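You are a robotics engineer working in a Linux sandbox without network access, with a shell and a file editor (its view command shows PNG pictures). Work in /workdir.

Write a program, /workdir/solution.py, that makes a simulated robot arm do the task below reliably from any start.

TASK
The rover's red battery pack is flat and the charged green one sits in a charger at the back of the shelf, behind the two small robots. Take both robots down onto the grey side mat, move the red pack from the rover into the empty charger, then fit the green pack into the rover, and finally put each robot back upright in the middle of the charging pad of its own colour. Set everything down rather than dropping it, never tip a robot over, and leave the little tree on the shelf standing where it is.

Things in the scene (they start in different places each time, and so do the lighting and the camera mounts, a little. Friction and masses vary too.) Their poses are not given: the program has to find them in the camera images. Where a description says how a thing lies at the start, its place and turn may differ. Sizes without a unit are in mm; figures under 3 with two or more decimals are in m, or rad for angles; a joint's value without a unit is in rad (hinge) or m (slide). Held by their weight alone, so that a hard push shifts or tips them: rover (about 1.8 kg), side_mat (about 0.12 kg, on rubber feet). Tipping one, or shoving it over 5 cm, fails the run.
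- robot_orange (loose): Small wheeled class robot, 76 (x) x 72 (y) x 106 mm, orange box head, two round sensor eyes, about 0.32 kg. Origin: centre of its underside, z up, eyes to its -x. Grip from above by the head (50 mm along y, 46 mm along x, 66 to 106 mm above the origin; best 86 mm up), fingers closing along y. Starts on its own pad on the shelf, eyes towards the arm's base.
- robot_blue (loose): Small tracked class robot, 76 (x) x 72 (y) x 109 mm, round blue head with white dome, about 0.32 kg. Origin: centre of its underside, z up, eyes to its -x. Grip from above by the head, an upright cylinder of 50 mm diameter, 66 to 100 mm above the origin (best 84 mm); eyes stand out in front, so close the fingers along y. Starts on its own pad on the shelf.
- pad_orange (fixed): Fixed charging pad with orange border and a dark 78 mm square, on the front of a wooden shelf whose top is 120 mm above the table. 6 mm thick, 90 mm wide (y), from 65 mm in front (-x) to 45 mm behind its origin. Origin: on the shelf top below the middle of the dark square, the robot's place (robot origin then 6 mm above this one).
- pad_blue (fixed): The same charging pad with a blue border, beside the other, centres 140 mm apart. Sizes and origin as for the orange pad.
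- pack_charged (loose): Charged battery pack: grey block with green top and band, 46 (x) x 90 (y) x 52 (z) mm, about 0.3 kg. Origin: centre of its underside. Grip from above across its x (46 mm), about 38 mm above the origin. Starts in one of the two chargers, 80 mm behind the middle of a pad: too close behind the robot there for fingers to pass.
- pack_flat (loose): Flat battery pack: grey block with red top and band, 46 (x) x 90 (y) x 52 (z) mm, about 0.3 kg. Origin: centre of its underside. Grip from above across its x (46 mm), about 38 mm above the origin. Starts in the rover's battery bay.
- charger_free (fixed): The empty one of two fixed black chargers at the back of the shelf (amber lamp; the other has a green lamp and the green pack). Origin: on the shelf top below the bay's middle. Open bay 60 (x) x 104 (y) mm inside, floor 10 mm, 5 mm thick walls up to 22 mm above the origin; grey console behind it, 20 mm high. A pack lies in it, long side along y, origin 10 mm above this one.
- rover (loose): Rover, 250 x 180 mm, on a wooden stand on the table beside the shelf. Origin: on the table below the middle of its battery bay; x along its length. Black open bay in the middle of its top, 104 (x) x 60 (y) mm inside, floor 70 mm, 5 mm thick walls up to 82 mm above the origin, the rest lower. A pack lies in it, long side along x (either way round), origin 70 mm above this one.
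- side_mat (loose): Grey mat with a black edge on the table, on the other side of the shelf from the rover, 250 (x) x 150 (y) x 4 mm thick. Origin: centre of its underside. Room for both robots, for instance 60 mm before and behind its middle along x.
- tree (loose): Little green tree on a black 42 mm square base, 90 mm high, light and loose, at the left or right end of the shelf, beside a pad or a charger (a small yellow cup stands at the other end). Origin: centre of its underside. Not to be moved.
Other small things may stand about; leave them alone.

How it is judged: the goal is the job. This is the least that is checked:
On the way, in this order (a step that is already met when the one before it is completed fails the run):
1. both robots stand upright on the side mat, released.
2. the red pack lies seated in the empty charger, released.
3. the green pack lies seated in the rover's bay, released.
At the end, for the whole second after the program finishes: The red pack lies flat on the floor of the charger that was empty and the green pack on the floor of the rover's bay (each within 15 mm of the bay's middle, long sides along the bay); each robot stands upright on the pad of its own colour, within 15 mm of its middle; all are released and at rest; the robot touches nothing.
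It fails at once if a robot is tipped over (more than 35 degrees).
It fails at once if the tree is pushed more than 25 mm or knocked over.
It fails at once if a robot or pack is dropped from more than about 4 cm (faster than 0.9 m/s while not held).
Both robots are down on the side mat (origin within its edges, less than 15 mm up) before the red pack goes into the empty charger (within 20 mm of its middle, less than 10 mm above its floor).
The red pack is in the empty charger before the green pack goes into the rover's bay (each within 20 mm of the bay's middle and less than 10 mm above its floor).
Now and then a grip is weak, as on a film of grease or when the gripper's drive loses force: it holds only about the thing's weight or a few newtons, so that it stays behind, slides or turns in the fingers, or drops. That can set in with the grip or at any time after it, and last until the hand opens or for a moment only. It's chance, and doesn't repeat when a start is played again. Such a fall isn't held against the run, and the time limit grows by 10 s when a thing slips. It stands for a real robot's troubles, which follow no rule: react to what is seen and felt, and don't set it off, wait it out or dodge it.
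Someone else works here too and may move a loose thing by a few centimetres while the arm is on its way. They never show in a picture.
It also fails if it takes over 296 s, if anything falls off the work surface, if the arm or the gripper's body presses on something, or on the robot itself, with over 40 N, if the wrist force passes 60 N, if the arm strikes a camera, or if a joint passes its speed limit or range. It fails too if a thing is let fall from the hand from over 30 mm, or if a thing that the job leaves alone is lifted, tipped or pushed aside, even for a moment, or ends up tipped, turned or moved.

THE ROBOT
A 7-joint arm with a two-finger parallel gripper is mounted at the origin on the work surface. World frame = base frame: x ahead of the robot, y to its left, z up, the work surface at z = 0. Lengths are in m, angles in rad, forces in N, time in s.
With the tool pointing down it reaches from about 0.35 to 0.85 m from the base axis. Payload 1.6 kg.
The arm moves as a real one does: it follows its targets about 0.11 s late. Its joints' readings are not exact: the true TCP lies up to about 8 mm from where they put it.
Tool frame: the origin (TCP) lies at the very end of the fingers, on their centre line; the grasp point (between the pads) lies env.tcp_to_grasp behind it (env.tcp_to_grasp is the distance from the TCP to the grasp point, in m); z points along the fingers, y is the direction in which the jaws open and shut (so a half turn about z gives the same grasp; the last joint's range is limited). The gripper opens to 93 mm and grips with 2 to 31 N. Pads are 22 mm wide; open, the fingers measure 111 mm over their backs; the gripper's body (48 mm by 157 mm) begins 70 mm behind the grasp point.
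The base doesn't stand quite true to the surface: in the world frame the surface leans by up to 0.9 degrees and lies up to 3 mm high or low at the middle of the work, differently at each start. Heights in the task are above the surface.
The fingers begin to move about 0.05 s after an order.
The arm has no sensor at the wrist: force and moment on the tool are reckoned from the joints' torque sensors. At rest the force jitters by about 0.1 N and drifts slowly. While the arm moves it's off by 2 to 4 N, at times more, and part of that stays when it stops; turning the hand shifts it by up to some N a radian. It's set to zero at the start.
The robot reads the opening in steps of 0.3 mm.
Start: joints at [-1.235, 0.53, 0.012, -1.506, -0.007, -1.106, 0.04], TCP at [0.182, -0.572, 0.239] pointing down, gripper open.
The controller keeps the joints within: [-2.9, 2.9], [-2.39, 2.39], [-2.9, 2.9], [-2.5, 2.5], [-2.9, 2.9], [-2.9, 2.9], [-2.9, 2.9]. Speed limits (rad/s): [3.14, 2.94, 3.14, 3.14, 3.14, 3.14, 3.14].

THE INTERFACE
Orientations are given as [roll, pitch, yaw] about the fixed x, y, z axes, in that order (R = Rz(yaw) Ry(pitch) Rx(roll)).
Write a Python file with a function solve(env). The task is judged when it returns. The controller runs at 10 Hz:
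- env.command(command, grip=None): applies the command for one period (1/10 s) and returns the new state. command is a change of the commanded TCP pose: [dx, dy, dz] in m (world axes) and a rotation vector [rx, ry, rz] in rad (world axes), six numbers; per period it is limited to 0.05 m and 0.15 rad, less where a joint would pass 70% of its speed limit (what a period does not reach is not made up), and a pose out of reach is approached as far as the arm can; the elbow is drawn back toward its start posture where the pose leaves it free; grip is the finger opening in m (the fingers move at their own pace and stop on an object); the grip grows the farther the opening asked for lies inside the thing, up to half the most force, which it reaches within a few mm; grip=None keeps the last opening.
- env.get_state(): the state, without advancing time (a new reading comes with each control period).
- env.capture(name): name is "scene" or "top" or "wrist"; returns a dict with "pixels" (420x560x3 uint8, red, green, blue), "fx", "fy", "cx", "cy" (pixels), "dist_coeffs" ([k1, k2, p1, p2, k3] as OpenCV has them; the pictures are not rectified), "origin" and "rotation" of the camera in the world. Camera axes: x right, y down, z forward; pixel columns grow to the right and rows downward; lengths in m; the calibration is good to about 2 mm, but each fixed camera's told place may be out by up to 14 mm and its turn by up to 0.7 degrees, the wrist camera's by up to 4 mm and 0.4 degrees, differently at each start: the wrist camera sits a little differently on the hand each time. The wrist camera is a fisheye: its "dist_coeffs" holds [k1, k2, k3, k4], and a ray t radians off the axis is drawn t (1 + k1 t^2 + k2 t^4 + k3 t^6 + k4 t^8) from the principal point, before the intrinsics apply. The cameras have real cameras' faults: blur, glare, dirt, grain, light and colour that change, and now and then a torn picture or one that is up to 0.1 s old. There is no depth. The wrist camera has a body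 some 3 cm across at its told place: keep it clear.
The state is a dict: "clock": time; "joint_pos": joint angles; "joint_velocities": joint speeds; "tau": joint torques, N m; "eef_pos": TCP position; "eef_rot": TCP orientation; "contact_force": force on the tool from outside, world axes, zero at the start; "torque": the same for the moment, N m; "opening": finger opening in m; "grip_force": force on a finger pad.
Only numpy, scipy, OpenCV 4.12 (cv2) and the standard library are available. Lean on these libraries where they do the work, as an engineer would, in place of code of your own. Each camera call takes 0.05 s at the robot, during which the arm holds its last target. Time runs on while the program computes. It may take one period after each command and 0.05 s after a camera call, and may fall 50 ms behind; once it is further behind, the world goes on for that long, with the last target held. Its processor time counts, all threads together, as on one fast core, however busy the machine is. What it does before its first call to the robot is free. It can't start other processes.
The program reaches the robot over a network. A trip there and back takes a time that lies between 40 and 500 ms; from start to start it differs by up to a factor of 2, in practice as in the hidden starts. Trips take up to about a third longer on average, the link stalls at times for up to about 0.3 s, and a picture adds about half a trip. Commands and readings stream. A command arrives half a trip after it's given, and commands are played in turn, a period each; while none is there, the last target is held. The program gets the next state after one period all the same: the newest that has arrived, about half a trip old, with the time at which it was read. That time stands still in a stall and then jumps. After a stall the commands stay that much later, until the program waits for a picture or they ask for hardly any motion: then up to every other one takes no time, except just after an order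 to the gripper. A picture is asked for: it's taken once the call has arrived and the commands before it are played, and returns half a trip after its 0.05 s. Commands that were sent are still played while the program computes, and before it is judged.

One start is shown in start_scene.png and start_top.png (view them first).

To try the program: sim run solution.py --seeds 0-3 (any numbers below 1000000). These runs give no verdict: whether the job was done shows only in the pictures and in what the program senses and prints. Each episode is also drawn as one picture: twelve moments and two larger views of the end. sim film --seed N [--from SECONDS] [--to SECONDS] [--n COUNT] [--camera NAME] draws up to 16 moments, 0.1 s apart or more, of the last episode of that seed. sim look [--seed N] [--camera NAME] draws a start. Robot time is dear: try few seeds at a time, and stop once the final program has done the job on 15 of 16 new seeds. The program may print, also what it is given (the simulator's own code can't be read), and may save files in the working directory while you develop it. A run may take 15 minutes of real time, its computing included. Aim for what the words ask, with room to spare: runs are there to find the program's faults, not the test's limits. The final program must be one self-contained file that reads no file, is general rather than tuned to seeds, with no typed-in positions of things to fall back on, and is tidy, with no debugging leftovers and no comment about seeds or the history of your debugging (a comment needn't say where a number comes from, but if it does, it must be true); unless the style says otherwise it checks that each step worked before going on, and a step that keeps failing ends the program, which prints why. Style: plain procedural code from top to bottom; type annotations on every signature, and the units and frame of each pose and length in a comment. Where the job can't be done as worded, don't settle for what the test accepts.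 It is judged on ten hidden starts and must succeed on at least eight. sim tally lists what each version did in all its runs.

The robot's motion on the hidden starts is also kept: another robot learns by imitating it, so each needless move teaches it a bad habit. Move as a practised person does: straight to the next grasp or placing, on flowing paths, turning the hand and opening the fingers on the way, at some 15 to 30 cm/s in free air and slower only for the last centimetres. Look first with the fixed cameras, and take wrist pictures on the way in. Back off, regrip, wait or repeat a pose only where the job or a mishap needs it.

View /workdir/start_scene.png

View /workdir/start_top.png

```bash
cd /workdir; ls -la; sim --help; sim run --help; sim look --help; sim film --help; nproc; python3 -V
```

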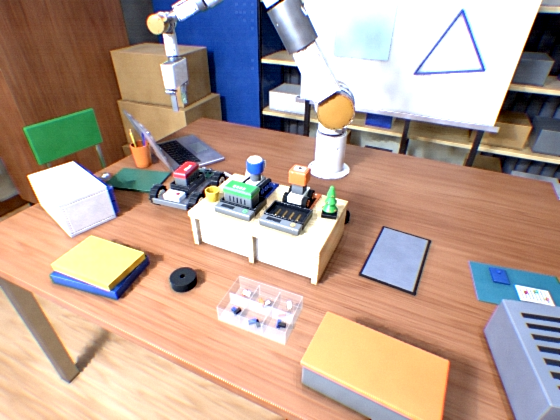

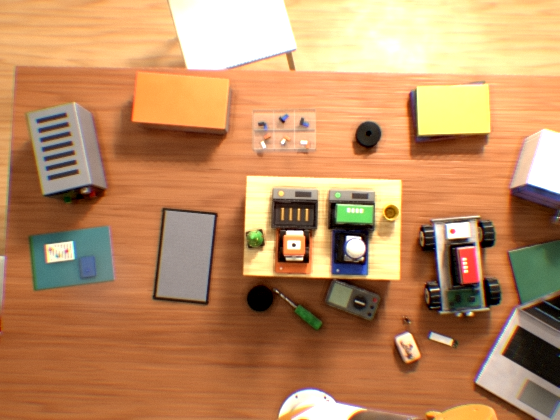

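```text
total 668
drwxr-xr-x  3 agent agent   4096 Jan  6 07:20 .
drwxr-xr-x 23 root  root    4096 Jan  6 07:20 ..
drwxr-xr-x  2 agent agent   4096 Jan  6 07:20 pics
-rw-r--r--  1 agent agent 341238 Jan  1  1970 start_scene.png
-rw-r--r--  1 agent agent 324677 Jan  1  1970 start_top.png
usage: sim [-h] {run,look,film,tally} ...

positional arguments:
  {run,look,film,tally}

options:
  -h, --help            show this help message and exit
usage: sim run [-h] [--seeds SEEDS] [--film] program

positional arguments:
  program

options:
  -h, --help     show this help message and exit
  --seeds SEEDS
  --film
usage: sim look [-h] [--seed SEED] [--camera CAMERA]

options:
  -h, --help       show this help message and exit
  --seed SEED
  --camera CAMERA
usage: sim film [-h] [--seed SEED] [--from START] [--to STOP] [--n N]
                [--camera CAMERA]

options:
  -h, --help       show this help message and exit
  --seed SEED
  --from START
  --to STOP
  --n N
  --camera CAMERA
4
Python 3.13.15
```

```bash
cd /workdir; for s in 1 2 3; do sim look --seed $s --camera top; done; sim look --seed 1 --camera wrist; sim look --seed 1; ls -la pics; sim tally; python3 -c "import cv2, scipy, numpy; print(cv2.__version__, scipy.__version__, numpy.__version__)"; pip list 2>/dev/null
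```

```text
picture: /workdir/pics/look_1.png
picture: /workdir/pics/look_2.png
picture: /workdir/pics/look_3.png
picture: /workdir/pics/look_4.png
picture: /workdir/pics/look_5.png
total 1756
drwxr-xr-x 2 agent agent   4096 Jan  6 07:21 .
drwxr-xr-x 3 agent agent   4096 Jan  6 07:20 ..
-rw-r--r-- 1 agent agent 351496 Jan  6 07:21 look_1.png
-rw-r--r-- 1 agent agent 404420 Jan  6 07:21 look_2.png
-rw-r--r-- 1 agent agent 358950 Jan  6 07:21 look_3.png
-rw-r--r-- 1 agent agent 329708 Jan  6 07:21 look_4.png
-rw-r--r-- 1 agent agent 336271 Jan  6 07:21 look_5.png
no runs yet
4.12.0 1.16.1 2.3.5
```

View /workdir/pics/look_1.png

View /workdir/pics/look_2.png

View /workdir/pics/look_3.png

View /workdir/pics/look_4.png

View /workdir/pics/look_5.png

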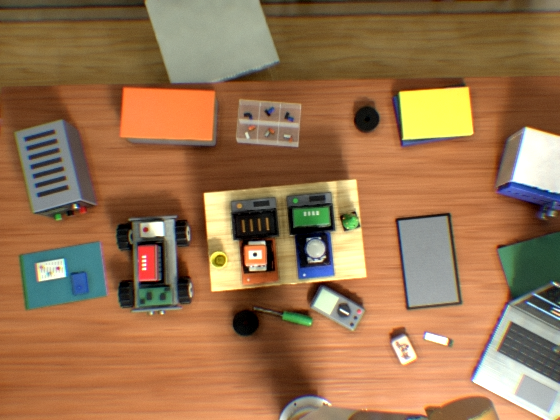

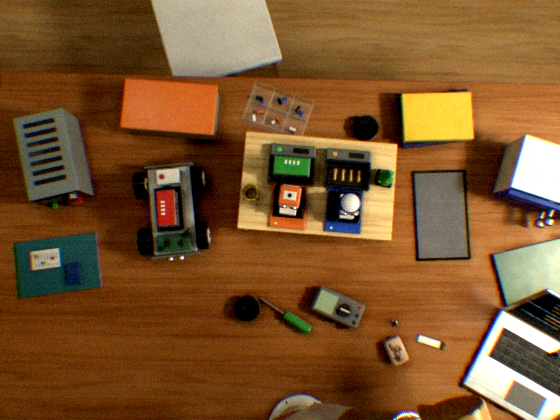

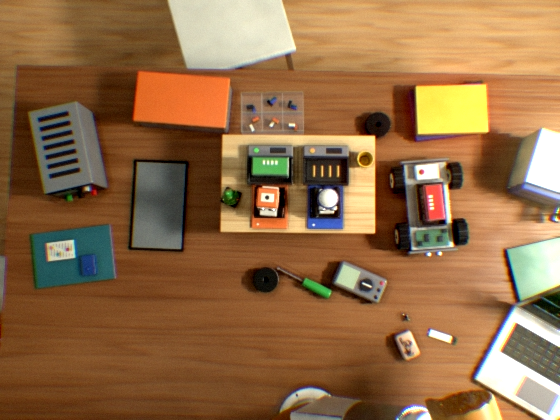

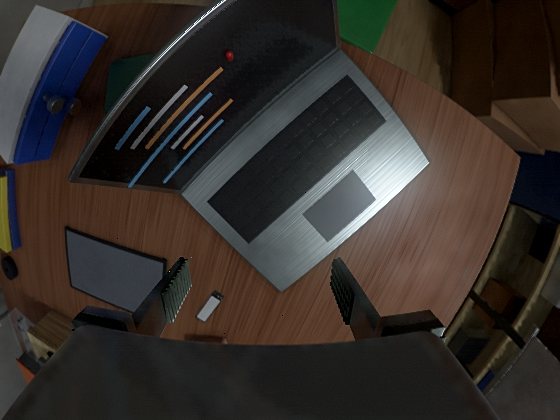

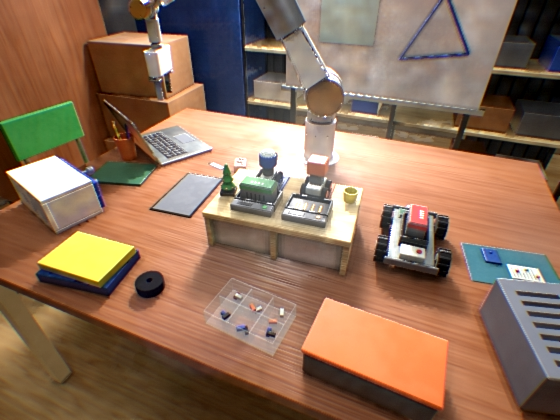

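```bash
cd /workdir; mkdir -p dev data; cat > dev/probe0.py <<'E'
import numpy as np, pickle, time, os
def solve(env):
    print([a for a in dir(env) if not a.startswith('_')], env.tcp_to_grasp)
    s=env.get_state(); print(s)
    out={}
    for n in ['top','scene','wrist']:
        c=env.capture(n); out[n]=c
        print(n,{k:v for k,v in c.items() if k!='pixels'}, env.get_state()['clock'])
    out['state']=env.get_state()
    pickle.dump(out,open('/workdir/data/p0_%d.pkl'%(time.time()*1000),'wb'))
E
sim run dev/probe0.py --seeds 0; ls data pics
```

```text
seed 0: ran (3.56 s)
  peaks (forces smoothed over 0.04 s; joint_speed as a share of its limit): {'wrist_N': 0.02, 'joint_speed': 0.0}
  printed:
    ['Unreachable', 'capture', 'command', 'get_state', 'tcp_to_grasp'] 0.0115
    {'clock': 0.0, 'joint_pos': array([-1.23479954,  0.52991547,  0.0118762 , -1.50564988, -0.00658212,
           -1.10614401,  0.04040647]), 'joint_velocities': array([-7.48646653e-04, -4.72691275e-04, -8.61546314e-04,  9.13453059e-05,
            7.04989967e-04,  4.91098405e-04, -1.53670687e-04]), 'tau': array([-1.38511897e-01, -3.10960108e+01, -1.24387974e+00,  9.64433428e+00,
           -4.19123372e-01,  3.73299837e-02,  1.39119745e-02]), 'eef_pos': array([ 0.18239788, -0.57157039,  0.23849597]), 'eef_rot': array([-3.14147705e+00,  8.16653939e-05, -1.26200848e+00]), 'contact_force': array([0., 0., 0.]), 'torque': array([-0.00227828, -0.00147368, -0.00342689]), 'grip_force': 0.0, 'opening': 0.09333}
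    top {'fx': 529.4333333333334, 'fy': 529.4333333333334, 'cx': 294.20000000000005, 'cy': 221.98333333333332, 'dist_coeffs': array([-0.0024,  0.    ,  0.    ,  0.    ,  0.    ]), 'origin': array([0.4319789 , 0.01538089, 1.4316042 ]), 'rotation': array([-3.05681964,  0.00740625, -1.58383523])} 0.5083
    scene {'fx': 341.29375, 'fy': 340.95250000000004, 'cx': 281.18875, 'cy': 210.34875, 'dist_coeffs': array([-5.334e-02,  6.130e-02,  9.000e-05,  2.300e-04, -2.032e-02]), 'origin': array([1.23602836, 0.33866503, 0.69053272]), 'rotation': array([-2.22242218, -0.02151541,  1.98615408])} 1.275
    wrist {'fx': 262.6785, 'fy': 262.8605, 'cx': 271.7545, 'cy': 220.6615, 'dist_coeffs': array([-0.02291,  0.00038, -0.00085, -0.00023]), 'origin': array([ 0.20139241, -0.64885932,  0.39084615]), 'rotation': array([ 2.84768116e+00,  9.70569746e-04, -2.83417046e+00])} 2.0417
1 run
data:
p0_1799220101562.pkl

pics:
look_1.png
look_2.png
look_3.png
look_4.png
look_5.png
```

```bash
cd /workdir; cat > dev/u.py <<'E'
import numpy as np, cv2, pickle, glob
from scipy.spatial.transform import Rotation as Rot
def R(c): return Rot.from_euler('xyz',c['rotation']).as_matrix()
def K(c): return np.array([[c['fx'],0,c['cx']],[0,c['fy'],c['cy']],[0,0,1.]])
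def proj(c,P):
    Q=((np.asarray(P,float).reshape(-1,3)-c['origin'])@R(c))
    d=np.asarray(c['dist_coeffs'],float)
    if len(d)==4:
        r=np.hypot(Q[:,0],Q[:,1]);t=np.arctan2(r,Q[:,2]);t2=t*t
        td=t*(1+t2*(d[0]+t2*(d[1]+t2*(d[2]+t2*d[3]))));s=td/np.maximum(r,1e-9)
        return np.c_[c['fx']*Q[:,0]*s+c['cx'],c['fy']*Q[:,1]*s+c['cy']]
    return cv2.projectPoints(Q,np.zeros(3),np.zeros(3),K(c),d)[0].reshape(-1,2)
def back(c,uv,z):
    uv=np.asarray(uv,float).reshape(-1,1,2);d=np.asarray(c['dist_coeffs'],float)
    n=(cv2.fisheye.undistortPoints(uv,K(c),d) if len(d)==4 else cv2.undistortPoints(uv,K(c),d)).reshape(-1,2)
    v=np.c_[n,np.ones(len(n))]@R(c).T
    return c['origin']+v*((z-c['origin'][2])/v[:,2])[:,None]
def ortho(c,x,y,z,half=(0.1,0.1),res=0.0005,yaw=0):
    a=np.arange(half[0],-half[0],-res);b=np.arange(half[1],-half[1],-res)
    A,B=np.meshgrid(a,b,indexing='ij');cs,sn=np.cos(yaw),np.sin(yaw)
    uv=proj(c,np.c_[x+(cs*A-sn*B).ravel(),y+(sn*A+cs*B).ravel(),np.full(A.size,z)]).reshape(*A.shape,2).astype(np.float32)
    return cv2.remap(c['pixels'],uv[...,0],uv[...,1],cv2.INTER_CUBIC)
def save(n,im): cv2.imwrite('/workdir/pics/'+n+'.png',im[...,::-1])
E
cd dev; python3 -c "
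from u import *
d=pickle.load(open(glob.glob('../data/p0*')[0],'rb'));c=d['top']
print(back(c,[[294,243],[355,246]],0.232),back(c,[[354,213]],.182),back(c,[[467,264]],.122),back(c,[[186,255]],0),back(c,[[247,176],[402,180],[400,280],[244,275]],.12))
save('a',cv2.resize(c['pixels'][150:340,130:520],None,fx=3.5,fy=3.5,interpolation=cv2.INTER_CUBIC))
save('b',cv2.resize(d['wrist']['pixels'],None,fx=2,fy=2,interpolation=cv2.INTER_CUBIC))
s=d['state'];Rt=Rot.from_euler('xyz',s['eef_rot']).as_matrix();w=d['wrist']
print(Rt.T@(w['origin']-s['eef_pos']),Rt.T@R(w))
"
```

View /workdir/pics/a.png

```text
[[ 0.48623314  0.02401225  0.232     ]
 [ 0.47759369 -0.11396352  0.232     ]] [[ 0.55771173 -0.11876509  0.182     ]] [[ 0.43381953 -0.40019641  0.122     ]] [[0.46817319 0.3181105  0.        ]] [[ 0.66084056  0.14043769  0.12      ]
 [ 0.6451875  -0.24718411  0.12      ]
 [ 0.39676748 -0.23475427  0.12      ]
 [ 0.41398335  0.14919934  0.12      ]]
[ 0.07937936  0.00537518 -0.15232804] [[-1.37176280e-03 -9.57121783e-01 -2.89682604e-01]
 [ 9.99998692e-01 -1.06477832e-03 -1.21732710e-03]
 [ 8.56682531e-04 -2.89683895e-01  9.57121992e-01]]
```

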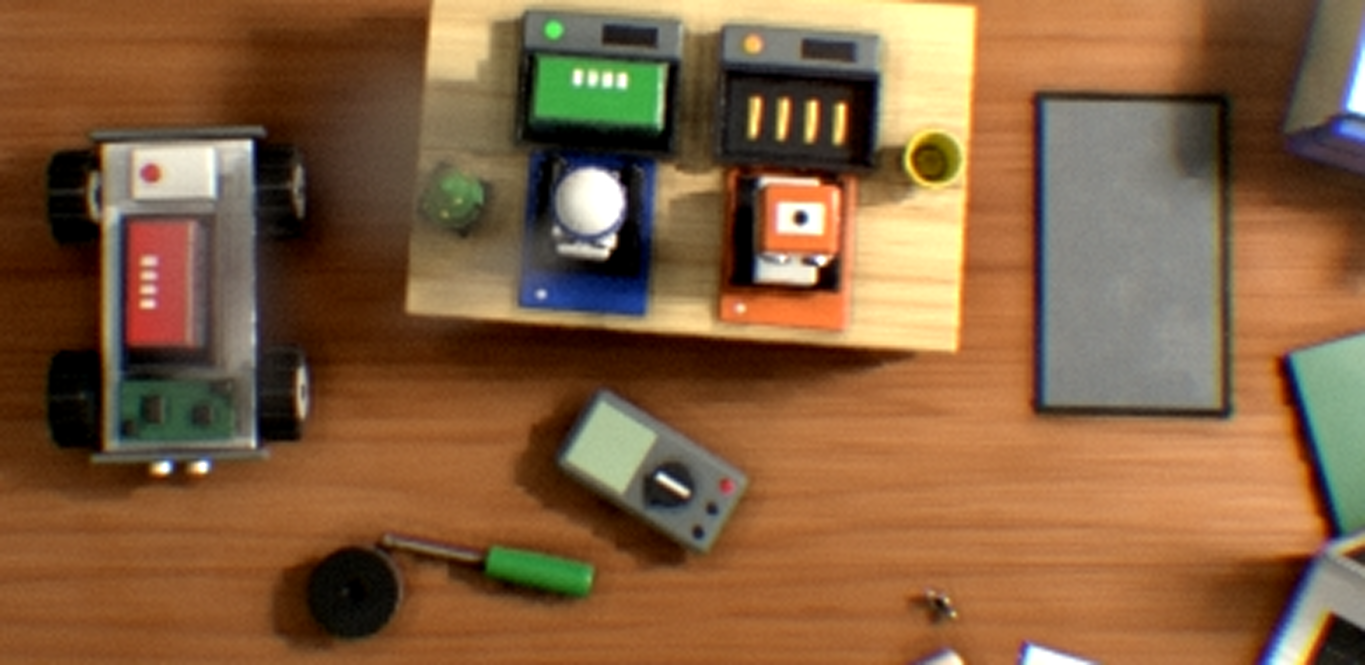

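```bash
cd /workdir/dev; python3 -c "
from u import *
d=pickle.load(open(glob.glob('../data/p0*')[0],'rb'));c=d['top']
f=lambda *p:np.array(p)/3.5+[130,150]
print(back(c,f([590,203],[800,217]),0.232),back(c,f([600,90]),.182),back(c,f([163,283]),.122),back(c,f([1133,253]),0),back(c,f([408,312],[958,350],[976,8]),.12),sep='\n')
"
```

```text
[[ 0.56587171  0.0125567   0.232     ]
 [ 0.55482425 -0.1238438   0.232     ]]
[[0.64884817 0.00455689 0.182     ]]
[[0.52526245 0.31602101 0.122     ]]
[[ 0.54703658 -0.40756778  0.        ]]
[[ 0.50244329  0.14236882  0.12      ]
 [ 0.47036188 -0.24612424  0.12      ]
 [ 0.71523287 -0.26651151  0.12      ]]
```

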